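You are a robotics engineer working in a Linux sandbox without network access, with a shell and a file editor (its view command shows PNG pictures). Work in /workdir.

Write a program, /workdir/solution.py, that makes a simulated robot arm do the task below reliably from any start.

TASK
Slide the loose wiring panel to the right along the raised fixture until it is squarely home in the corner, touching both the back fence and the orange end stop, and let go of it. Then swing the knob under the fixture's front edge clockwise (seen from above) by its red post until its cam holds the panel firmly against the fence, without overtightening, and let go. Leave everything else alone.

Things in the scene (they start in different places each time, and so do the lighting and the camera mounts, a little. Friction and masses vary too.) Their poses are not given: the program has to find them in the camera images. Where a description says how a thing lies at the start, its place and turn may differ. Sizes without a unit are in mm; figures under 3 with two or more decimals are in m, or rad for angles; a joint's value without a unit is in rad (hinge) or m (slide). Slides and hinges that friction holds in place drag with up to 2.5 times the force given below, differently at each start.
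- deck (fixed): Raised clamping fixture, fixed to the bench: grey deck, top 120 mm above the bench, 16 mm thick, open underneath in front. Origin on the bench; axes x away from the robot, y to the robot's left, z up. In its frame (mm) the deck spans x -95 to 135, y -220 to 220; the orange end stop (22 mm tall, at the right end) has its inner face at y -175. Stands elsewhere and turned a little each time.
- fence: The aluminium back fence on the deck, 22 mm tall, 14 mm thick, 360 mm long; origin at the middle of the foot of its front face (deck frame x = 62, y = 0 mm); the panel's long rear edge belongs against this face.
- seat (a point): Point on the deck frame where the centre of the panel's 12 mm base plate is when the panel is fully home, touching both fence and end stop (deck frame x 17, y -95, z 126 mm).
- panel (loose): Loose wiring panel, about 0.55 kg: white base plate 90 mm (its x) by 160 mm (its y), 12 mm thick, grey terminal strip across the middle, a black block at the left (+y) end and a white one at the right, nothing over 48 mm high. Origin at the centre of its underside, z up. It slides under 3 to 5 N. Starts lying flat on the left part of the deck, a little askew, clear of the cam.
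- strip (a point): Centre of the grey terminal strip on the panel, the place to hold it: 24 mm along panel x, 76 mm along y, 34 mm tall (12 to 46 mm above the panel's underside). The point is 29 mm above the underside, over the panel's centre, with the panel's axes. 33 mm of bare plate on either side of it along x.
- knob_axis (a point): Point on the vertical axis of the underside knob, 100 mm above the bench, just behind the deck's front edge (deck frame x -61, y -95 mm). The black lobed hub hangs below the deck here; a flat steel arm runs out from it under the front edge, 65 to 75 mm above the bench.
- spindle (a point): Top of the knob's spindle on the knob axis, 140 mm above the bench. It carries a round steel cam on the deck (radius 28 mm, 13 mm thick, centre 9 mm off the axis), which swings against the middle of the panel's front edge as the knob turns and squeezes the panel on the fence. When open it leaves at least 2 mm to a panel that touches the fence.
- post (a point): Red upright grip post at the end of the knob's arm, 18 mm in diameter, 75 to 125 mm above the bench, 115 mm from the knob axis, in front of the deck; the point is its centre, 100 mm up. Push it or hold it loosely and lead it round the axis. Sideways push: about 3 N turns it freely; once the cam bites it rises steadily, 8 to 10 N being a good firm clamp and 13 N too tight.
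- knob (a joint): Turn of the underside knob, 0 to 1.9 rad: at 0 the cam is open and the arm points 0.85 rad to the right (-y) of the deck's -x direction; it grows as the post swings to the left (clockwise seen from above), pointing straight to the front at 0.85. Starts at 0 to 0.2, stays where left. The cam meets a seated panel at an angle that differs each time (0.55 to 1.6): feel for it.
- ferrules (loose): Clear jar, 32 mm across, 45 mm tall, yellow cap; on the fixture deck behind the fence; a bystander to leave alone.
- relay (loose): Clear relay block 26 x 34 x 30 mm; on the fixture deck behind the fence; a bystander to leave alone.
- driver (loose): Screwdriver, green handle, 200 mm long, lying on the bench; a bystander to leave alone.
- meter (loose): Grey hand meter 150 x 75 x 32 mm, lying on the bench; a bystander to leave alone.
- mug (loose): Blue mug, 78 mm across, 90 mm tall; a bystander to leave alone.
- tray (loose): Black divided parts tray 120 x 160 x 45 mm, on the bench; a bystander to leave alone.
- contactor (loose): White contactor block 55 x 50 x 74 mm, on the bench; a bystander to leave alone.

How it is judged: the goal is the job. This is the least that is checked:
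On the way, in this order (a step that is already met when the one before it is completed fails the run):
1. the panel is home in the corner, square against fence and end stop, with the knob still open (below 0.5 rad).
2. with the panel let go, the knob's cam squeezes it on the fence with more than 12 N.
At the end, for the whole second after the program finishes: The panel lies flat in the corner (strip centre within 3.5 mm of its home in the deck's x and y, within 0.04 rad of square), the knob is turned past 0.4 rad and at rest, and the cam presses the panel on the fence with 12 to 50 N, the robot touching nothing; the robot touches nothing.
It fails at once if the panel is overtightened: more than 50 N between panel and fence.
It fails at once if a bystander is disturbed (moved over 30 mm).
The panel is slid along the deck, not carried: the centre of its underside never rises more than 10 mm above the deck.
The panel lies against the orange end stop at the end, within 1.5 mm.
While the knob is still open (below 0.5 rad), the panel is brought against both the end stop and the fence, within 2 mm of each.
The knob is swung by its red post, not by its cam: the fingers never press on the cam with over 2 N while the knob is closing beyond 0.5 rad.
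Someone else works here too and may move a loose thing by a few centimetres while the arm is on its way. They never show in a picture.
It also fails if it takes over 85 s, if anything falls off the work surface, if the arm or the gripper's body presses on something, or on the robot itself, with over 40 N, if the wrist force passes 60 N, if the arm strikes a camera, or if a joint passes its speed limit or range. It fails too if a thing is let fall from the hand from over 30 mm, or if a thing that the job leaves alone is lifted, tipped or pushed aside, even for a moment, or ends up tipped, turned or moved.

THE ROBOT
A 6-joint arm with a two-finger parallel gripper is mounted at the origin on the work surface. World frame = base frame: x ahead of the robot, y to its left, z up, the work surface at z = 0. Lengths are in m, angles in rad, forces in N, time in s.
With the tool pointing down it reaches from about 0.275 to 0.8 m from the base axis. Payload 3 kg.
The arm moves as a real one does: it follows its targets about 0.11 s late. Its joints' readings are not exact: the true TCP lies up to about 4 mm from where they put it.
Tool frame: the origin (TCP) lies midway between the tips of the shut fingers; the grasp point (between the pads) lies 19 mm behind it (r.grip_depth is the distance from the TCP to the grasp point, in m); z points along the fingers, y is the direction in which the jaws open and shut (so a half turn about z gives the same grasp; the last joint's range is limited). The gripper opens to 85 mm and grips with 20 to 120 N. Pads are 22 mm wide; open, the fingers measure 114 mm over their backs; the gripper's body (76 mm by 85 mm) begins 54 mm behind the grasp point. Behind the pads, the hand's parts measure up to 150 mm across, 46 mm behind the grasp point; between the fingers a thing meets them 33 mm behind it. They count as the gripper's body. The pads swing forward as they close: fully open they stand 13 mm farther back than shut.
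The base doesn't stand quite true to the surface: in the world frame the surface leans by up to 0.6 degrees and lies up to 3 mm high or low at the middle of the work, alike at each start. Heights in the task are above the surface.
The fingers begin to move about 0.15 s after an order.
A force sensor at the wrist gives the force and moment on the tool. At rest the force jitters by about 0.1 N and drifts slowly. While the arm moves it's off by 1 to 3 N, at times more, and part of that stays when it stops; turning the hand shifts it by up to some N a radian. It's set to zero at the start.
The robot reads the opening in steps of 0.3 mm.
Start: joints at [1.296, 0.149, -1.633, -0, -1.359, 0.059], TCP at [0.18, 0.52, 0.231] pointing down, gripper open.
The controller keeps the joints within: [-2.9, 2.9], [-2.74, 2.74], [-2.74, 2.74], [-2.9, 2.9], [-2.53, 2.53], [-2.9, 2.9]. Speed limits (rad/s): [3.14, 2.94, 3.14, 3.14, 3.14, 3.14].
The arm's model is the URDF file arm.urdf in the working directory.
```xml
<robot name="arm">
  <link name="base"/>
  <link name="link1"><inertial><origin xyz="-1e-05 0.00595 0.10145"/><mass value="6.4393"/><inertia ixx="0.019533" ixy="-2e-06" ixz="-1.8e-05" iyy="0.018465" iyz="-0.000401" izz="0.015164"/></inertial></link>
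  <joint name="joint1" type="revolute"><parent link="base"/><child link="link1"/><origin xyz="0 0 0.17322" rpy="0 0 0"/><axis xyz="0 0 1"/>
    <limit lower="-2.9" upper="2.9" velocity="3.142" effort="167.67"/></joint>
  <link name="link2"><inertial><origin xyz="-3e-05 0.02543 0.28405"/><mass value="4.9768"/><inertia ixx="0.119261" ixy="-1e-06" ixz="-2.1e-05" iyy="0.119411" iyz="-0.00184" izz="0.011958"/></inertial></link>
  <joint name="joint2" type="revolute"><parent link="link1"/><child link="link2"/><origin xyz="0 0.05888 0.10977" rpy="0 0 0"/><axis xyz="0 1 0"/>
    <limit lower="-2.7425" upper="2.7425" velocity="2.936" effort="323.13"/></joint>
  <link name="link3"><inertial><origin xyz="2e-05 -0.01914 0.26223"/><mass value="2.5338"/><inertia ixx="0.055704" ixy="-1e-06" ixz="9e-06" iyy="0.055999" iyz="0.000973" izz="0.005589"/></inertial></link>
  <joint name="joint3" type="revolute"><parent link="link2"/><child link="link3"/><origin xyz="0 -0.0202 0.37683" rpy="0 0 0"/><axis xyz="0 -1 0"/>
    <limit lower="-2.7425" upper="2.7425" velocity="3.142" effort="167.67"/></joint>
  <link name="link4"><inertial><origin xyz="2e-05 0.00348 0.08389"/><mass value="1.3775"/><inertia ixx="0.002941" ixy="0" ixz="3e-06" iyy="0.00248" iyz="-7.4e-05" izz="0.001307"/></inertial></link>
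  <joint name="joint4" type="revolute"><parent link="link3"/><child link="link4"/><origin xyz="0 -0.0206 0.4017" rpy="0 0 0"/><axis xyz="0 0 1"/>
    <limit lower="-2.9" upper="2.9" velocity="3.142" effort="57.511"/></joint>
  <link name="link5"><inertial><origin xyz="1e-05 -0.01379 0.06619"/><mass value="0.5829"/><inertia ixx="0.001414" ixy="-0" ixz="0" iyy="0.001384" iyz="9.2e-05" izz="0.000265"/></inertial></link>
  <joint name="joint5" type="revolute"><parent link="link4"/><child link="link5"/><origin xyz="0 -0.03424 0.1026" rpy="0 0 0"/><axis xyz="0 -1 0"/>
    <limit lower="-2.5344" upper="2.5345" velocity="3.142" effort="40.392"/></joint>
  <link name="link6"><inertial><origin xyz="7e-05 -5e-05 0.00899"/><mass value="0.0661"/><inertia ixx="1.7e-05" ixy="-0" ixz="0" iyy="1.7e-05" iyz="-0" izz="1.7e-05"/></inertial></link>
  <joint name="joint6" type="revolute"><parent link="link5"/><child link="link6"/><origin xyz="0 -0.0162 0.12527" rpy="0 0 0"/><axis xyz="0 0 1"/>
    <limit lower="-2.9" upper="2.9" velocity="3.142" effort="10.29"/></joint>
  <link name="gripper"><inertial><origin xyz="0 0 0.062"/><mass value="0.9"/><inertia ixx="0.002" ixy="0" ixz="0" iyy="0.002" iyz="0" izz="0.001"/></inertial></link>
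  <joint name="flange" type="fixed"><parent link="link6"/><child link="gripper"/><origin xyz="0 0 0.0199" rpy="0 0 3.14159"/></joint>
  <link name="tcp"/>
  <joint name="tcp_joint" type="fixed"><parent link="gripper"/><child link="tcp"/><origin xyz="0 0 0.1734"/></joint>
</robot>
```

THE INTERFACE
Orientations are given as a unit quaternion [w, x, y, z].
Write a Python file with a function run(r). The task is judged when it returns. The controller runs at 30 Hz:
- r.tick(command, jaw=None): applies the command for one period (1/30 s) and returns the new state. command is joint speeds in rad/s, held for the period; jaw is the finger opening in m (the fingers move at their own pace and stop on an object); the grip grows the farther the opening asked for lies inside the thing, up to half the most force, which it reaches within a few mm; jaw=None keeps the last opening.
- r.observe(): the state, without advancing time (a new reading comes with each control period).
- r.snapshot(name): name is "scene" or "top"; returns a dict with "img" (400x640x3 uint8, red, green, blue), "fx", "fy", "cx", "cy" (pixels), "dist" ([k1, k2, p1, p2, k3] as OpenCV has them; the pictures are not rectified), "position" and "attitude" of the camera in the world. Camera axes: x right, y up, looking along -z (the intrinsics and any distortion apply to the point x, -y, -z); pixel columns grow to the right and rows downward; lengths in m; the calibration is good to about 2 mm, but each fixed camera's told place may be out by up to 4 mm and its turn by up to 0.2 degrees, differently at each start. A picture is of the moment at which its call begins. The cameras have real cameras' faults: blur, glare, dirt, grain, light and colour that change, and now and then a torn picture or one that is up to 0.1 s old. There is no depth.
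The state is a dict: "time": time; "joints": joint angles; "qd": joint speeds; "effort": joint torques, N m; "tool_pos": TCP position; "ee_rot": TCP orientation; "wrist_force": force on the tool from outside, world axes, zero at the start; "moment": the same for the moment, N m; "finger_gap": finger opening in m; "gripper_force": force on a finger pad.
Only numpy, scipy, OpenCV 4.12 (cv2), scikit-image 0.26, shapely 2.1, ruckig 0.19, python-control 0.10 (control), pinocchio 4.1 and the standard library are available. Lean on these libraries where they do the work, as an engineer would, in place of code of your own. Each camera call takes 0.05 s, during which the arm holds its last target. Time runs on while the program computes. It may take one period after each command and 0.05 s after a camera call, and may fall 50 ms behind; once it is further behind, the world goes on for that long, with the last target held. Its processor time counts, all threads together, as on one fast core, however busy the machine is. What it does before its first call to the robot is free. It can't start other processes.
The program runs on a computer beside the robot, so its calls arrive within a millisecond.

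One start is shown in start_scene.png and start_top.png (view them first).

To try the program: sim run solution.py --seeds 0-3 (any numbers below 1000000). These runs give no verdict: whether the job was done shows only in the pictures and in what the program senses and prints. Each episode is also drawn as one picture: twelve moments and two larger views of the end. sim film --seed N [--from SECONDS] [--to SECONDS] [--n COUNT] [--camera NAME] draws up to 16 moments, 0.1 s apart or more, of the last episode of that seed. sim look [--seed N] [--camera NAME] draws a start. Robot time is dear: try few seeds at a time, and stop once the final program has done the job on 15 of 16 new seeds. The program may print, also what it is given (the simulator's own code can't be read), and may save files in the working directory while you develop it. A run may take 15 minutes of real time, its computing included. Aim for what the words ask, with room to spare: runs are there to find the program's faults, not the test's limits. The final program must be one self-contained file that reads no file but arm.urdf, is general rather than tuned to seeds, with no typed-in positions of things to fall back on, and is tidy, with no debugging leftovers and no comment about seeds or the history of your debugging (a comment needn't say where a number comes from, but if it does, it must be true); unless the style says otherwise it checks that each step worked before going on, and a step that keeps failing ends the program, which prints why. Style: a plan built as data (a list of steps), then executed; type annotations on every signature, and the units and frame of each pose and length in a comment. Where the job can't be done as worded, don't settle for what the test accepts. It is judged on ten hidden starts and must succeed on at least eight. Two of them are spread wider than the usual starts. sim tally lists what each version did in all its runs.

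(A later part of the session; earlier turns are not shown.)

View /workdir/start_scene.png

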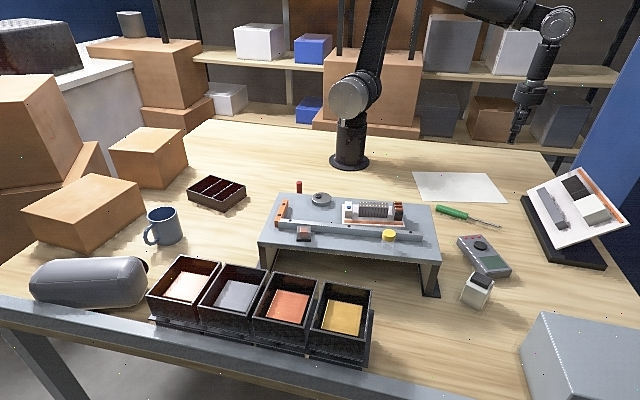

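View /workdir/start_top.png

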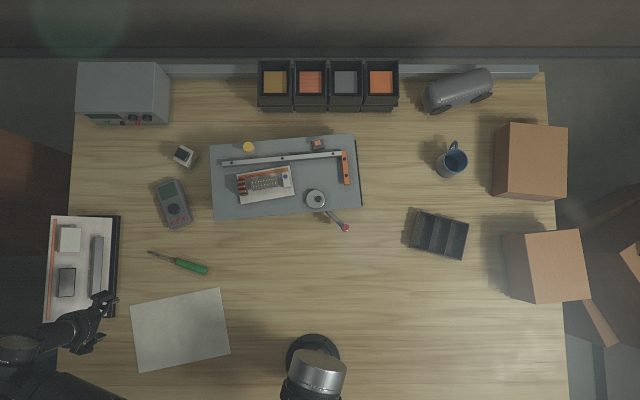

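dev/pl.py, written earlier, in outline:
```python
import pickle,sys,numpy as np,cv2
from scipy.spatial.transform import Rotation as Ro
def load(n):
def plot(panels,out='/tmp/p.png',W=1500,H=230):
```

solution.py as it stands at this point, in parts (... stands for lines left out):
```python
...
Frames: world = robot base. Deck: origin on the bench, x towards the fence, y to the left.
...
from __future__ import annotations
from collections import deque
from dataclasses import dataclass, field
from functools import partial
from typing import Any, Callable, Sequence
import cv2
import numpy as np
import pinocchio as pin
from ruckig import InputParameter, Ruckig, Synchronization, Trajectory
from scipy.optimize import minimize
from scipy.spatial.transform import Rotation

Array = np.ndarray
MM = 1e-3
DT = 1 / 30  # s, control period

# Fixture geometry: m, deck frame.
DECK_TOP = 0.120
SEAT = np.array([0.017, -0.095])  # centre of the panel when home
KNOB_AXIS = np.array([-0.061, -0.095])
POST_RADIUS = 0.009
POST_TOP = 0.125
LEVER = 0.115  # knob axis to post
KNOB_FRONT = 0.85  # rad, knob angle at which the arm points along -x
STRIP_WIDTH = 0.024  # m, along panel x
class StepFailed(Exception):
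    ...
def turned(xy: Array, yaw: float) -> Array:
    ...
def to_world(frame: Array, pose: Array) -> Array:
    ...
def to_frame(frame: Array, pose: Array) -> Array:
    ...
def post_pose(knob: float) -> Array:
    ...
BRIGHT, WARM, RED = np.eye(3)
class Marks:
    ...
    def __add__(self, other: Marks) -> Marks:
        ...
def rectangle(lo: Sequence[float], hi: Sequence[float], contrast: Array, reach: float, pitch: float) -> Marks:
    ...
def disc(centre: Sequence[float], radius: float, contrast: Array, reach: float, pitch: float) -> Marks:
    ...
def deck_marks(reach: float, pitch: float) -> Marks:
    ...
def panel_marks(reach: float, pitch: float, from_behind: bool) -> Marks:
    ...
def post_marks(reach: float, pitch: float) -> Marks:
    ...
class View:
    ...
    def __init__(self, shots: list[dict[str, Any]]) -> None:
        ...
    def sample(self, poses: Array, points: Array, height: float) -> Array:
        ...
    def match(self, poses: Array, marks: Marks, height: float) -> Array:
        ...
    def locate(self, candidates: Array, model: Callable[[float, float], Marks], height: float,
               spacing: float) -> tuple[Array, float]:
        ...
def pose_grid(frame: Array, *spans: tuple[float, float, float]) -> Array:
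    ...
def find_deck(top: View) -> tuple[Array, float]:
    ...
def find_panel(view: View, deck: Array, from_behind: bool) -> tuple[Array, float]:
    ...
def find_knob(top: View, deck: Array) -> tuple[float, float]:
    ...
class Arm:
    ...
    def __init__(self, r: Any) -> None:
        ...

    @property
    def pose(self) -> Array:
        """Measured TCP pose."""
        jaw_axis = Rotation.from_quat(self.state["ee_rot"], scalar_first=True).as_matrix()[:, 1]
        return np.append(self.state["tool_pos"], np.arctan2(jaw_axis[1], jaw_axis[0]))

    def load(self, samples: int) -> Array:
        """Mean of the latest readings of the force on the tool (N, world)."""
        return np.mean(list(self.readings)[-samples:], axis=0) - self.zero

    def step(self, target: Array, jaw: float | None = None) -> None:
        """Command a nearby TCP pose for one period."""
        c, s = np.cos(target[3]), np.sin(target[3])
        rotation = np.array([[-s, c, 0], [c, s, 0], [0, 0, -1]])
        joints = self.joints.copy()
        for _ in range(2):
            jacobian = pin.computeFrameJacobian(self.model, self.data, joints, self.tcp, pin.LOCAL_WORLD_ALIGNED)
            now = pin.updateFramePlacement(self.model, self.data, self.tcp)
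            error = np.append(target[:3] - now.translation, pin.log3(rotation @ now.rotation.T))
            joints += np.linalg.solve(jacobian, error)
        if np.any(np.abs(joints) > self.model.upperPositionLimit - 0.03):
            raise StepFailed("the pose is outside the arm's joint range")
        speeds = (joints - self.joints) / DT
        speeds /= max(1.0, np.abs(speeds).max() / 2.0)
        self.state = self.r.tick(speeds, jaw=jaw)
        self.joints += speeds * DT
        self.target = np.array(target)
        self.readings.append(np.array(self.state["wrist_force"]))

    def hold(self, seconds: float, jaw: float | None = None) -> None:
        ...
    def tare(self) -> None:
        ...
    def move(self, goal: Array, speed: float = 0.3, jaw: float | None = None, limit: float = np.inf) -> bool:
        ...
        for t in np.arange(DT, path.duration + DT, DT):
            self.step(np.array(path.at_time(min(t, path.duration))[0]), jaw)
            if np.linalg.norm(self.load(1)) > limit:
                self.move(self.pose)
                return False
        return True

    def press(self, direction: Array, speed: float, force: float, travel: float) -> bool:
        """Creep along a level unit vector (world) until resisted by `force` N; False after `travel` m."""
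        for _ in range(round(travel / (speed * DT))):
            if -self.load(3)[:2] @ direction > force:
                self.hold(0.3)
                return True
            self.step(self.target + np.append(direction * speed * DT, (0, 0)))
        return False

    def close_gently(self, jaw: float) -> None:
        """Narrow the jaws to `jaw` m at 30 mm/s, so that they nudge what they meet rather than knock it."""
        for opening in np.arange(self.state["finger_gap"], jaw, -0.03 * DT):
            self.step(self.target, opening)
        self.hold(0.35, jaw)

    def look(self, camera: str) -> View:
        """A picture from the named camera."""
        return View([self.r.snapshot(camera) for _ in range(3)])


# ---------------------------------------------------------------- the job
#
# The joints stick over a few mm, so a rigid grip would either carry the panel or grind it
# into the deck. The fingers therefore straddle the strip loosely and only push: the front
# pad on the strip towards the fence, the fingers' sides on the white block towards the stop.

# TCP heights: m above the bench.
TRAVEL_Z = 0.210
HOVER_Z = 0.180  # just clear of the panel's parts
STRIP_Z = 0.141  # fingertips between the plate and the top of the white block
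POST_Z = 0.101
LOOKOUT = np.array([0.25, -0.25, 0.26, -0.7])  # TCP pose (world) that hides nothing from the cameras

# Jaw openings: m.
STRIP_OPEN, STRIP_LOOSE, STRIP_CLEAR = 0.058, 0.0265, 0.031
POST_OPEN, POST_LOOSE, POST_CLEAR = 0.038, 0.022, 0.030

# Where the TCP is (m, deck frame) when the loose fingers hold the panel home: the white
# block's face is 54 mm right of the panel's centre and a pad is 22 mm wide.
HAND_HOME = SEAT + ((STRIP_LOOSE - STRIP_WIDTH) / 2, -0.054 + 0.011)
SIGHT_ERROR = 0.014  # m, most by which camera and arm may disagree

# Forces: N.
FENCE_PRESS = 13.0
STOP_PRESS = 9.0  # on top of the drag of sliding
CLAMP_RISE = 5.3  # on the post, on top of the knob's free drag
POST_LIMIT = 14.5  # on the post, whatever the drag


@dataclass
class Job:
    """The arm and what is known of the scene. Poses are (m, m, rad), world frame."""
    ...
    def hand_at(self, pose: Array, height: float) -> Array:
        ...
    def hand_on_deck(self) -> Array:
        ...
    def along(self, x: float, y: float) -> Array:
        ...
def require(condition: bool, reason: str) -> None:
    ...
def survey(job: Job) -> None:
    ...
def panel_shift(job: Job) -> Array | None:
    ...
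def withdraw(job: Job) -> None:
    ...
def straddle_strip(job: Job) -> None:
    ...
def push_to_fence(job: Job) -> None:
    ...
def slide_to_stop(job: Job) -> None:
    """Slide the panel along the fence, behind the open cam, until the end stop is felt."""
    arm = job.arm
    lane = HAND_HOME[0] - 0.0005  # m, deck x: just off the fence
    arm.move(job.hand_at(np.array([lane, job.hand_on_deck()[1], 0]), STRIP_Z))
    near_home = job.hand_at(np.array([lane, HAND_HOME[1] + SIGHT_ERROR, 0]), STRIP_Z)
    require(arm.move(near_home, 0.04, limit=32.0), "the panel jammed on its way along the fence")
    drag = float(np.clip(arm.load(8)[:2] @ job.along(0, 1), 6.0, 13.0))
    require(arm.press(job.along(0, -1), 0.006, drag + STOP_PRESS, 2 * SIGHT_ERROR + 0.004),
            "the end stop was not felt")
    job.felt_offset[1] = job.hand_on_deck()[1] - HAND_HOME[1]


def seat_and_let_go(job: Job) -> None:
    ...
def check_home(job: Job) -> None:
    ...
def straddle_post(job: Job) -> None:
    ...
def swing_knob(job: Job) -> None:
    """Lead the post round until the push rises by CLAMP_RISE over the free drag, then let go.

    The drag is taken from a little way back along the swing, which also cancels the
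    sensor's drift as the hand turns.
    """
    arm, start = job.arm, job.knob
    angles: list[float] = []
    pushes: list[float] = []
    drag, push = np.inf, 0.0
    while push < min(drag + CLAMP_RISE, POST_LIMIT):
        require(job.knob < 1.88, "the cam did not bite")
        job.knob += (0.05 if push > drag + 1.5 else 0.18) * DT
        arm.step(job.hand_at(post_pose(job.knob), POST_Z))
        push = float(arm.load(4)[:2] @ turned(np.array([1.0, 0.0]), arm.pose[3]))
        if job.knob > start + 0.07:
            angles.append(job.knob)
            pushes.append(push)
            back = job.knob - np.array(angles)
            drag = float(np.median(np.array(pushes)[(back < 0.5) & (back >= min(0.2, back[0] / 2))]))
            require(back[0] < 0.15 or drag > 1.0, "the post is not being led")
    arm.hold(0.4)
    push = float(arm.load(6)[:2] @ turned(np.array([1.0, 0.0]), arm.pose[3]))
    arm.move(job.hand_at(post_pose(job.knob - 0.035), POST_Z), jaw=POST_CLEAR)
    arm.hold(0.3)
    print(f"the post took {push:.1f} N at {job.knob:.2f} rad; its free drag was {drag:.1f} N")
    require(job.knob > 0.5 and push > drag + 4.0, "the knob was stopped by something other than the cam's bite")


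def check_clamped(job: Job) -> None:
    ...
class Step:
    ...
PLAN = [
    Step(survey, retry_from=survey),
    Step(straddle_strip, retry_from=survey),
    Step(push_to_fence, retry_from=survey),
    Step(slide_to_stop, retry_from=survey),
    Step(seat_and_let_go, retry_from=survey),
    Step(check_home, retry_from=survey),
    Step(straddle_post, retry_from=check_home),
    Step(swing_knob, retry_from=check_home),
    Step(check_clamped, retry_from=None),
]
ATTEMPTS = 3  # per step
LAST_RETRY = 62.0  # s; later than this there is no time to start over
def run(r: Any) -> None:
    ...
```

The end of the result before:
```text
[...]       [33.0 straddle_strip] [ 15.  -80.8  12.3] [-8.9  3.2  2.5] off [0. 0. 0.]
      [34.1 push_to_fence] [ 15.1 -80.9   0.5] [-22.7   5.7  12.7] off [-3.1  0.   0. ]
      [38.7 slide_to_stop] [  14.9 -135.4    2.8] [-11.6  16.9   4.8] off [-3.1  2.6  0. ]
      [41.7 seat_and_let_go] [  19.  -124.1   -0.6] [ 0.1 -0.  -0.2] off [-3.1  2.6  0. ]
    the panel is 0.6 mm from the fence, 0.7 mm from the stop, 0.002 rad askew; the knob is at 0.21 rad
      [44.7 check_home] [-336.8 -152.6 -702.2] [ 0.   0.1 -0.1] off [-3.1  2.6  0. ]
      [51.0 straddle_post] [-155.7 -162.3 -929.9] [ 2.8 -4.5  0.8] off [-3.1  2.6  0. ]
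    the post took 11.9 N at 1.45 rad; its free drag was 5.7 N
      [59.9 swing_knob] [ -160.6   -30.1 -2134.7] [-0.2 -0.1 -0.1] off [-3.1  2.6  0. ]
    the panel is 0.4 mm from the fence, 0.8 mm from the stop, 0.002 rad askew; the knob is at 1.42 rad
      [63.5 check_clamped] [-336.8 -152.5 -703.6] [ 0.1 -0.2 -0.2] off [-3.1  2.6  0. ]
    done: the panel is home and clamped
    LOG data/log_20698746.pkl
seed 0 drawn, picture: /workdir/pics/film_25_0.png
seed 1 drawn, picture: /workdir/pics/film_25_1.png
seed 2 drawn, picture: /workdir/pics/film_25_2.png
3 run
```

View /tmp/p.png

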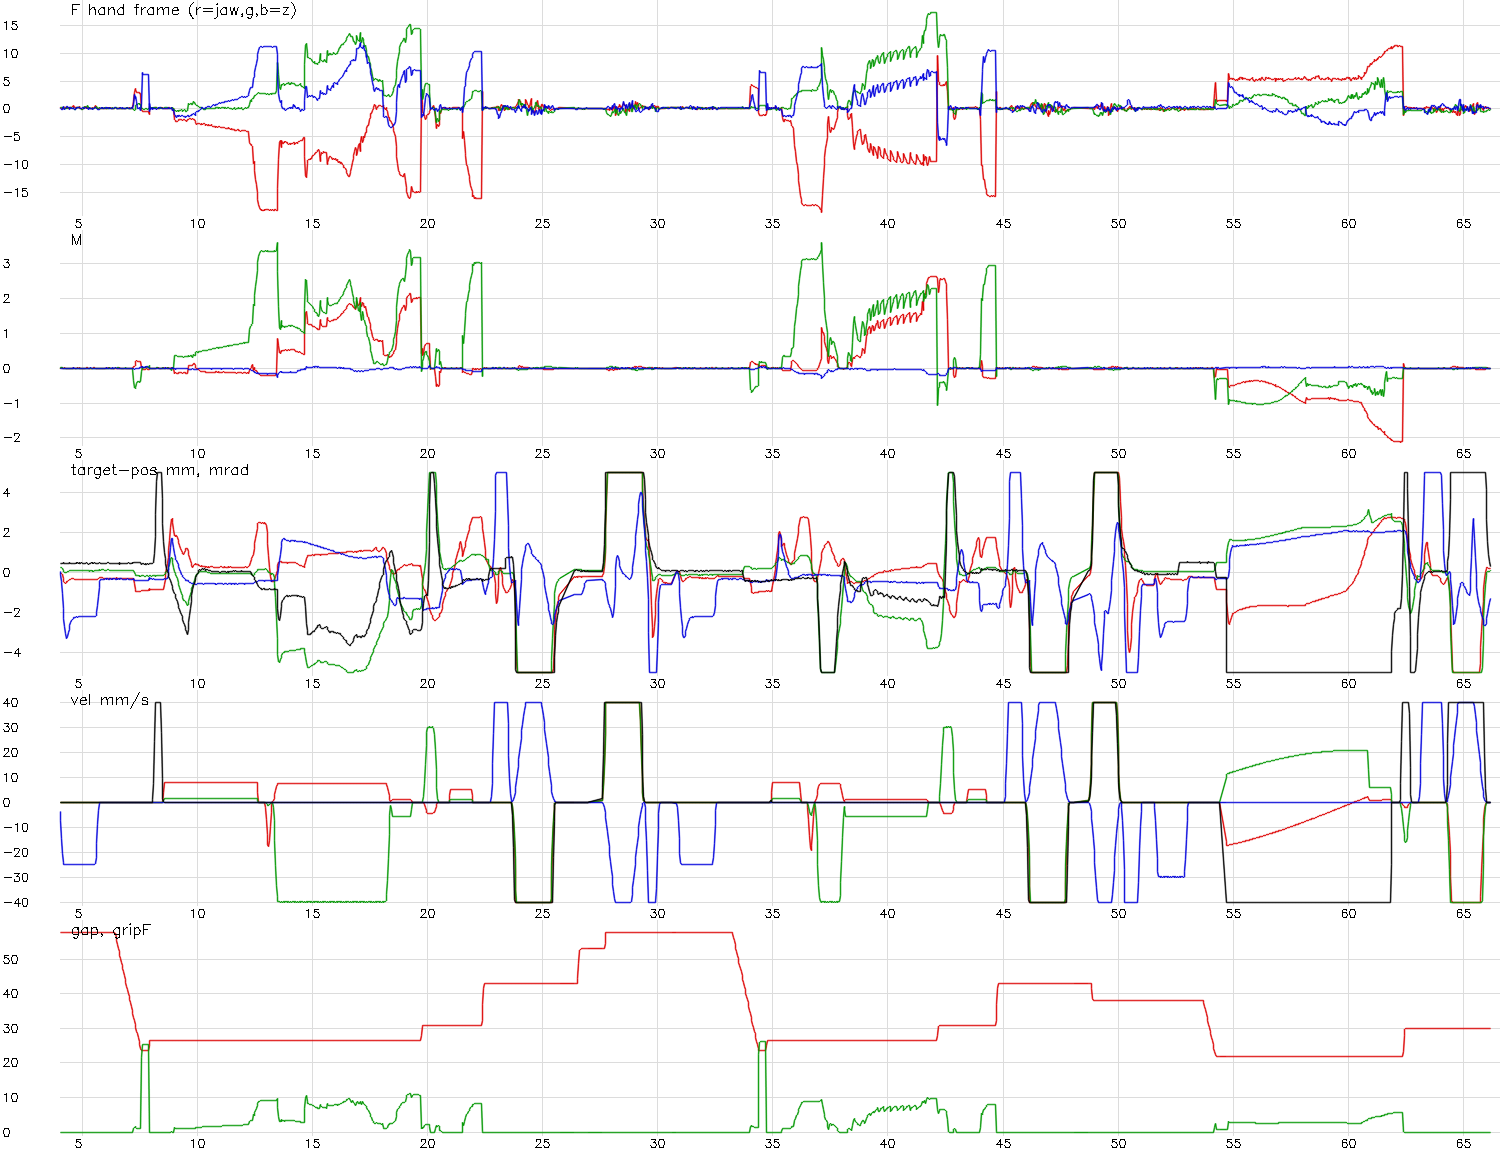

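```bash
cd /workdir; python - <<'E'
import re
s=open('solution.py').read()
a=s.index('    def press(');b=s.index('    def look(')
s=s[:a]+'''    def press(self, direction: Array, speed: float, force: float, travel: float) -> bool:
        """Creep at `speed` m/s along a level unit vector (world) until held fast with over `force` N.

        Friction alone can resist as hard, so the hand must also have stalled. False if that does
        not happen within `travel` m and JAM_FORCE.
        """
        progress: deque[float] = deque(maxlen=7)
        for _ in range(round(travel / (speed * DT))):
            self.step(self.target + np.append(direction * speed * DT, (0, 0)))
            progress.append(self.pose[:2] @ direction)
            stalled = len(progress) == 7 and progress[-1] - progress[0] < 0.3 * speed * 6 * DT
            resistance = -self.load(2)[:2] @ direction
            if stalled and resistance > force:
                self.hold(0.2)
                return True
            if resistance > JAM_FORCE:
                break
        return False

    def close_gently(self, jaw: float) -> None:
        """Narrow the jaws to `jaw` m at 30 mm/s; the hand gives way if one finger is blocked."""
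        opening = self.state["finger_gap"]
        for _ in range(round(4.0 / DT)):
            blocked = self.jaw_load(2)
            if abs(blocked) > 8.0:
                self.step(self.target + np.append(np.sign(blocked) * 0.012 * DT * self.jaw_axis, (0, 0)))
            elif opening > jaw:
                opening = max(jaw, opening - 0.03 * DT)
                self.step(self.target, opening)
            else:
                self.hold(0.35)
                return
        raise StepFailed("the fingers cannot close")

'''+s[b:]
s=s.replace('''    def load(self, samples: int) -> Array:''','''    @property
    def jaw_axis(self) -> Array:
        """Level unit vector (world) along which the jaws open."""
        return turned(np.array([1.0, 0.0]), self.pose[3])

    def load(self, samples: int) -> Array:''')
s=s.replace('''    def step(self, target''','''    def jaw_load(self, samples: int) -> float:
        """The part of the load (N) that lies along the jaw axis."""
        return float(self.load(samples)[:2] @ self.jaw_axis)

    def step(self, target''')
s=s.replace('''        jaw_axis = Rotation.from_quat(self.state["ee_rot"], scalar_first=True).as_matrix()[:, 1]
        return np.append(self.state["tool_pos"], np.arctan2(jaw_axis[1], jaw_axis[0]))''','''        tool_y = Rotation.from_quat(self.state["ee_rot"], scalar_first=True).as_matrix()[:, 1]
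        return np.append(self.state["tool_pos"], np.arctan2(tool_y[1], tool_y[0]))''')
s=s.replace('float(arm.load(4)[:2] @ turned(np.array([1.0, 0.0]), arm.pose[3]))','arm.jaw_load(4)').replace('float(arm.load(6)[:2] @ turned(np.array([1.0, 0.0]), arm.pose[3]))','arm.jaw_load(6)')
s=s.replace('DT = 1 / 30  # s, control period\n','DT = 1 / 30  # s, control period\nJAM_FORCE = 32.0  # N, at which any push on the panel is given up\n')
s=s.replace('FENCE_PRESS = 13.0\nSTOP_PRESS = 9.0  # on top of the drag of sliding\n','FENCE_PRESS = 11.0\nSTOP_PRESS = 16.0\n')
s=s.replace('HAND_HOME[0] - 0.0005','HAND_HOME[0] - 0.0015').replace('limit=32.0','limit=JAM_FORCE')
s=s.replace('''    drag = float(np.clip(arm.load(8)[:2] @ job.along(0, 1), 6.0, 13.0))
    require(arm.press(job.along(0, -1), 0.006, drag + STOP_PRESS, 2 * SIGHT_ERROR + 0.004),
            "the end stop was not felt")''','''    require(arm.press(job.along(0, -1), 0.006, STOP_PRESS, 2 * SIGHT_ERROR + 0.004), "the end stop was not felt")''')
open('solution.py','w').write(s)
E
cat solution.py dev/trace.py dev/log.py > dev/x.py; sim run dev/x.py --seeds 0-3 | tee /tmp/o.txt
cat > dev/pm.py <<'E'
from pl import *
P=[]
for n in sys.argv[1:]:
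    d,S=load(n); t=d['time']; m=t>5
    j=Ro.from_quat(d['ee_rot'],scalar_first=True).as_matrix()[:,:,1]; yaw=np.arctan2(j[:,1],j[:,0])
    F=d['wrist_force']-d['zero']; c,s=np.cos(yaw),np.sin(yaw); Fh=np.c_[c*F[:,0]+s*F[:,1],-s*F[:,0]+c*F[:,1],F[:,2]]
    P.append((n,t[m],Fh[m]))
plot(P,H=min(330,1400//len(P)))
E
python dev/pm.py $(grep LOG /tmp/o.txt | awk '{print $2}')
```

View /tmp/p.png

```text
seed 0: ran (43.54 s, 1.11 s of it while the program computed)
  peaks (forces smoothed over 0.04 s; joint_speed as a share of its limit): {'wrist_N': 22.65, 'joint_speed': 0.51}
  printed:
      deck [ 0.564 -0.007 -0.064] panel [ -6. 104.  31.] knob 0.14
      [8.2 straddle_strip] [ -5.6 103.7  30.5] [-0.1  0.  -0.1] off [0. 0. 0.]
      [12.1 push_to_fence] [ 17.  104.2   0.9] [-18.6   2.2  10.1] off [-1.3  0.   0. ]
      [21.1 slide_to_stop] [  16.6 -137.5    3.1] [-3.5 21.2  8.1] off [-1.3  0.5  0. ]
      [24.3 seat_and_let_go] [  22.4 -125.9   -0. ] [ 0.1  0.  -0. ] off [-1.3  0.5  0. ]
    the panel is 0.7 mm from the fence, 1.1 mm from the stop, 0.004 rad askew; the knob is at 0.14 rad
      [27.2 check_home] [-297.5 -262.6 -635.4] [ 0.4  0.  -0.1] off [-1.3  0.5  0. ]
      [33.4 straddle_post] [-148.8 -169.9 -860.9] [ 1.1 -4.7  0.9] off [-1.3  0.5  0. ]
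    the post took 9.7 N at 0.74 rad; its free drag was 4.5 N
      [38.8 swing_knob] [ -177.9  -111.3 -1420.1] [ 0.3 -0.1 -0.2] off [-1.3  0.5  0. ]
    the panel is 0.6 mm from the fence, 1.0 mm from the stop, 0.001 rad askew; the knob is at 0.73 rad
      [41.6 check_clamped] [-298.6 -262.7 -636.7] [-0.   0.2 -0.2] off [-1.3  0.5  0. ]
    done: the panel is home and clamped
    LOG data/log_20860989.pkl
seed 1: ran (47.83 s, 1.2 s of it while the program computed)
  peaks (forces smoothed over 0.04 s; joint_speed as a share of its limit): {'wrist_N': 21.0, 'joint_speed': 0.61}
  printed:
      deck [0.553 0.152 0.184] panel [ -7.  76. -26.] knob 0.03
      [8.0 straddle_strip] [ -5.9  76.2 -26.8] [-0.  0. -0.] off [0. 0. 0.]
      [12.8 push_to_fence] [23.6 76.4  0.7] [-16.9   2.6  10.2] off [5.4 0.  0. ]
      [21.9 slide_to_stop] [  23.2 -142.     1. ] [-6.1 18.1  8.9] off [ 5.4 -4.   0. ]
      [24.9 seat_and_let_go] [  27.6 -130.4   -0.1] [ 0.  -0.  -0.1] off [ 5.4 -4.   0. ]
    the panel is 0.9 mm from the fence, 1.7 mm from the stop, 0.004 rad askew; the knob is at 0.03 rad
      [28.0 check_home] [-371.2 -339.3 -883.4] [-0.  0.  0.] off [ 5.4 -4.   0. ]
      [34.3 straddle_post] [-133.5 -183.7 -750.6] [ 0.7 -1.4  0.1] off [ 5.4 -4.   0. ]
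    the post took 10.7 N at 1.19 rad; its free drag was 5.4 N
      [42.7 swing_knob] [ -164.9   -64.6 -1871.3] [-0.3  0.1 -0.1] off [ 5.4 -4.   0. ]
    the panel is 0.6 mm from the fence, 1.5 mm from the stop, -0.004 rad askew; the knob is at 1.16 rad
      [45.9 check_clamped] [-372.1 -338.7 -885.5] [ 0.  -0.  -0.2] off [ 5.4 -4.   0. ]
    done: the panel is home and clamped
    LOG data/log_20869246.pkl
seed 2: ran (47.28 s, 1.02 s of it while the program computed)
  peaks (forces smoothed over 0.04 s; joint_speed as a share of its limit): {'wrist_N': 37.84, 'joint_speed': 0.43}
  printed:
      deck [ 0.587 -0.097  0.002] panel [ -1.  72. -66.] knob 0.2
      [8.7 straddle_strip] [ -2.6  71.9 -65.7] [ 1.7 -0.1  0.9] off [0. 0. 0.]
      [12.2 push_to_fence] [15.6 72.   0.5] [-16.7  -2.1  11.8] off [-2.7  0.   0. ]
      [20.6 slide_to_stop] [  15.1 -136.1    5.7] [-9.6 29.7 20.4] off [-2.7  1.9  0. ]
      [23.6 seat_and_let_go] [  19.3 -124.9   -0.5] [-0.2  0.1  0.1] off [-2.7  1.9  0. ]
    the panel is 0.6 mm from the fence, 0.9 mm from the stop, 0.003 rad askew; the knob is at 0.21 rad
      [26.6 check_home] [-336.6 -152.1 -702.3] [-0.1 -0.  -0.1] off [-2.7  1.9  0. ]
      [32.8 straddle_post] [-155.5 -162.4 -930.5] [ 0.1 -1.8  0.3] off [-2.7  1.9  0. ]
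    the post took 11.5 N at 1.45 rad; its free drag was 5.7 N
      [41.8 swing_knob] [ -160.3   -30.8 -2134.9] [-0.3  0.1 -0.1] off [-2.7  1.9  0. ]
    the panel is 0.4 mm from the fence, 0.8 mm from the stop, 0.000 rad askew; the knob is at 1.42 rad
      [45.3 check_clamped] [-336.7 -152.8 -703.1] [-0.2  0.1 -0.1] off [-2.7  1.9  0. ]
    done: the panel is home and clamped
    LOG data/log_20862470.pkl
seed 3: ran (45.91 s, 1.34 s of it while the program computed)
  peaks (forces smoothed over 0.04 s; joint_speed as a share of its limit): {'wrist_N': 21.83, 'joint_speed': 0.48}
  printed:
      deck [ 0.573 -0.036  0.037] panel [-10.  77. -86.] knob 0.07
      [8.5 straddle_strip] [ -9.3  77.  -85.9] [-0.1 -0.  -0.2] off [0. 0. 0.]
      [13.5 push_to_fence] [20.4 76.8  0.4] [-18.2   5.3   9.7] off [2.2 0.  0. ]
      [21.3 slide_to_stop] [  19.8 -133.6    2. ] [-5.1 17.7 11.6] off [2.2 4.4 0. ]
      [24.2 seat_and_let_go] [  24.3 -122.    -0.6] [ 0.   0.2 -0.2] off [2.2 4.4 0. ]
    the panel is 0.7 mm from the fence, 1.3 mm from the stop, -0.004 rad askew; the knob is at 0.07 rad
      [27.3 check_home] [-330.5 -202.  -737.6] [ 0.1  0.  -0.2] off [2.2 4.4 0. ]
      [33.6 straddle_post] [-140.4 -171.7 -790.7] [ 0.  -0.1  0.1] off [2.2 4.4 0. ]
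    the post took 9.6 N at 0.97 rad; its free drag was 4.0 N
      [40.9 swing_knob] [ -173.9   -80.3 -1652.6] [-0.   0.   0.2] off [2.2 4.4 0. ]
    the panel is 0.4 mm from the fence, 1.1 mm from the stop, -0.006 rad askew; the knob is at 0.96 rad
      [43.9 check_clamped] [-330.2 -202.8 -738.1] [ 0.   0.1 -0.1] off [2.2 4.4 0. ]
    done: the panel is home and clamped
    LOG data/log_20861721.pkl
seed 0 drawn, picture: /workdir/pics/film_29_0.png
seed 1 drawn, picture: /workdir/pics/film_29_1.png
seed 2 drawn, picture: /workdir/pics/film_29_2.png
seed 3 drawn, picture: /workdir/pics/film_29_3.png
4 run
```

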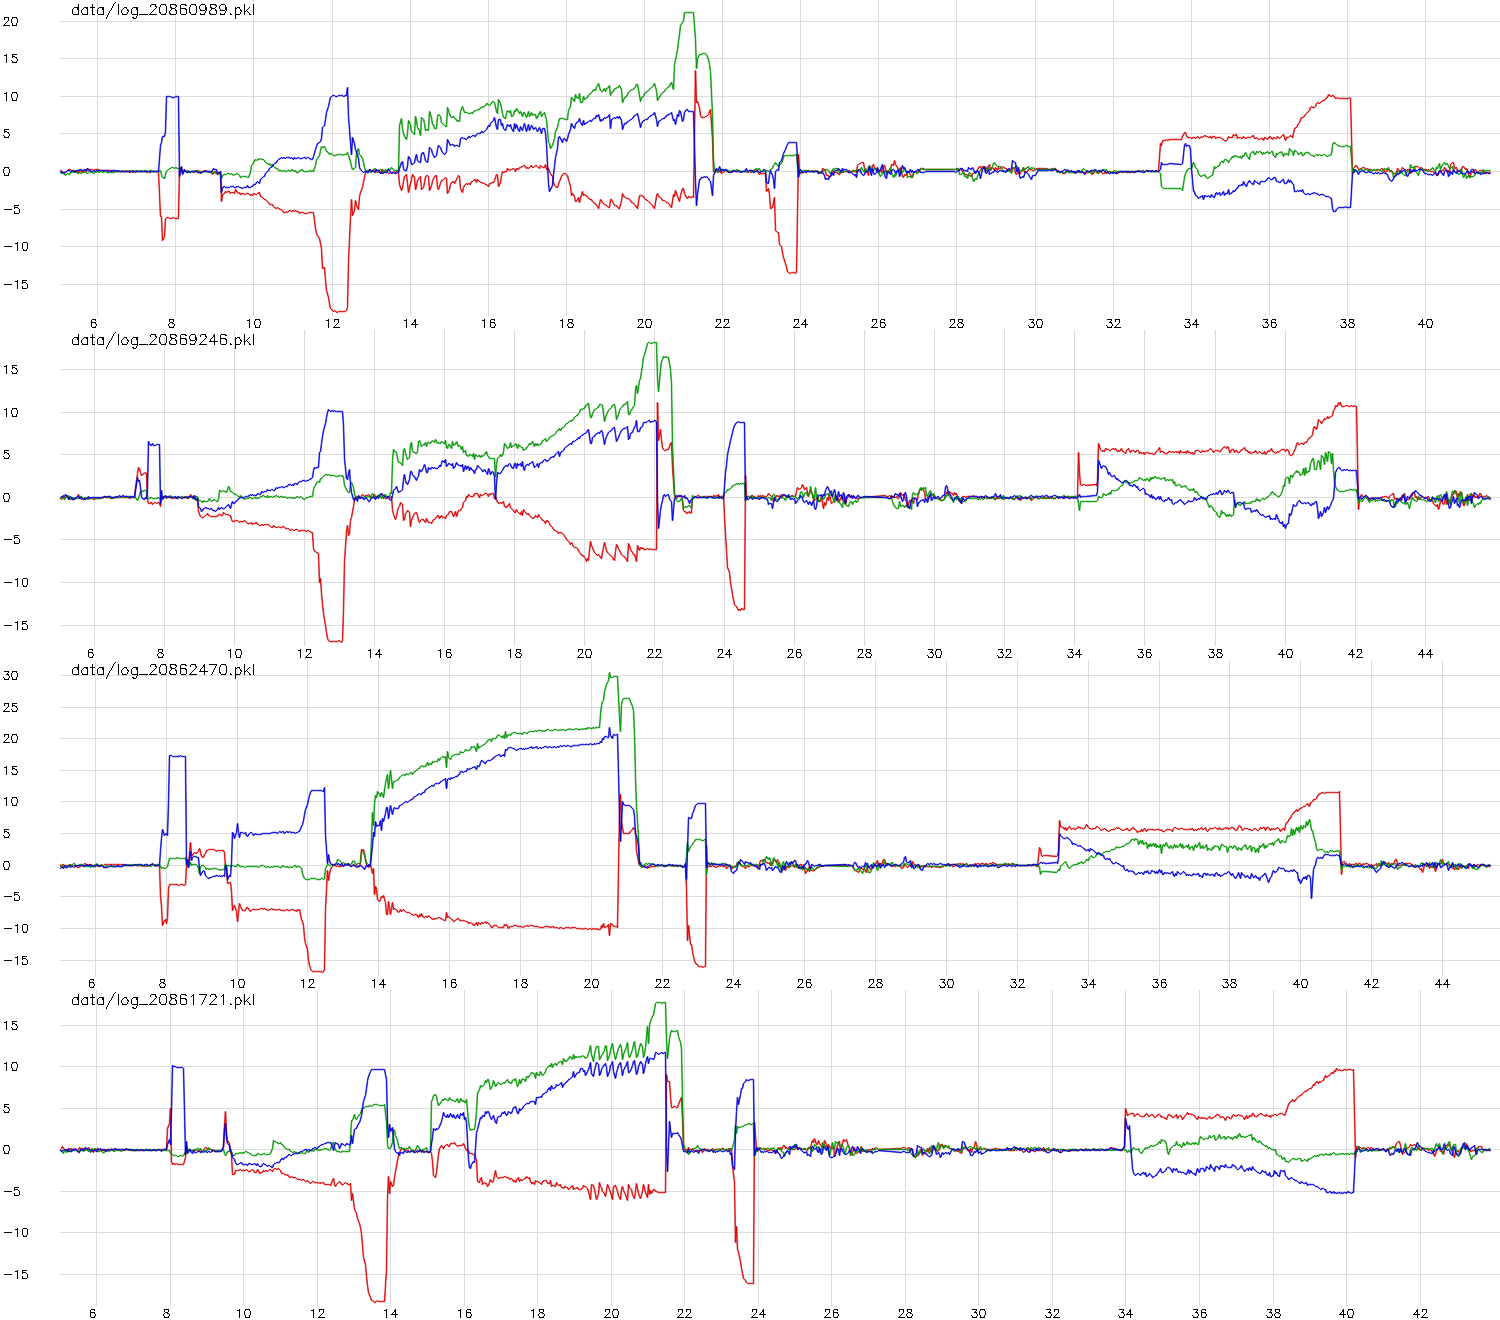

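```bash
cd /workdir; cat > dev/bias.py <<'E'
import sys,pickle; sys.path.insert(0,'.')
from solution import *
np.set_printoptions(suppress=True,linewidth=200,precision=1)
DG=dict(outline=rectangle((-95,-220,120),(135,220,120),-WARM,2,3),fence=rectangle((62,-175,142),(76,180,142),BRIGHT,2,3),stop=rectangle((-26,-189,142),(76,-175,142),WARM,2,3),spin=disc((-61,-95,140),9,-BRIGHT,2,2))
for x,y in ((69,150),(69,0),(69,-150),(50,-182),(0,-182)): DG[f'b{y}']=disc((x,y,143),4,-BRIGHT,2,2)
PG=dict(plate=rectangle((-45,-80,12),(45,80,12),BRIGHT,2,3),stripe=rectangle((29,-75,12),(39,75,12),WARM,2,3),white=rectangle((-22,-74,36),(22,-54,36),BRIGHT,2,3),dot=disc((9,-64,37),6,-WARM-BRIGHT,2,2),black=rectangle((-22,54,42),(22,74,42),-BRIGHT,2,3))
print(list(DG),list(PG)); ims=[]
for n in sys.argv[1:]:
    L,S=pickle.load(open(n,'rb')); v=View([s[2] for s in S if s[0]=='top'][-3:])
    D,_=find_deck(v); P,_=find_panel(v,D,False); H=to_world(D,np.r_[SEAT,0]); dy=np.arange(-4,4,.1)
    f=lambda F,m,h:dy[v.match(np.array([to_world(F,np.array([0,y*1e-3,0])) for y in dy]),m,h).argmax()]
    print(np.array([f(D,m,0) for m in DG.values()]),np.array([f(H,m,.12) for m in PG.values()]),(to_frame(H,P)*1e3))
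    X,Y=np.meshgrid(np.arange(90,-110,-.4),np.arange(20,-230,-.4),indexing='ij')
    v.channels=np.median([s[2]['img'] for s in S if s[0]=='top'][-3:],0).astype(np.float32)
    im=np.vstack([v.sample(D[None],np.c_[x,y,0*x+132]/1e3,0) for x,y in zip(X,Y)]).astype(np.uint8)[...,::-1].copy()
    for y in(-175,-15): c=int((20-y)/.4); im[::6,c]=(0,255,0)
    ims.append(im)
cv2.imwrite('/tmp/a.png',np.vstack([np.hstack(ims[:2]),np.hstack(ims[2:4])]))
E
python dev/bias.py $(grep LOG /tmp/o.txt | awk '{print $2}')
```

View /tmp/a.png

```text
['outline', 'fence', 'stop', 'spin', 'b150', 'b0', 'b-150', 'b-182'] ['plate', 'stripe', 'white', 'dot', 'black']
[-0.2 -1.5  0.2  0.2 -0.1  0.1 -0.1 -0.6] [ 1.8  1.1  1.   0.3 -0.3] [-0.6  1.   1.2]
[-2.7 -1.1  0.7  1.2 -0.2  0.9  0.6  1.3] [ 3.4  1.6  1.7  1.5 -0.6] [-0.6  1.5 -3.9]
[ 3.7  1.4  0.1  0.   0.7  0.1 -0.7 -0.5] [ 1.2  0.6  0.4 -0.3  1.4] [-0.4  0.8  0.4]
[ 0.  -0.3  0.1  0.3  0.1  0.2  0.  -0.2] [2.  1.1 1.1 0.6 0.7] [-0.4  1.1 -5.6]
```

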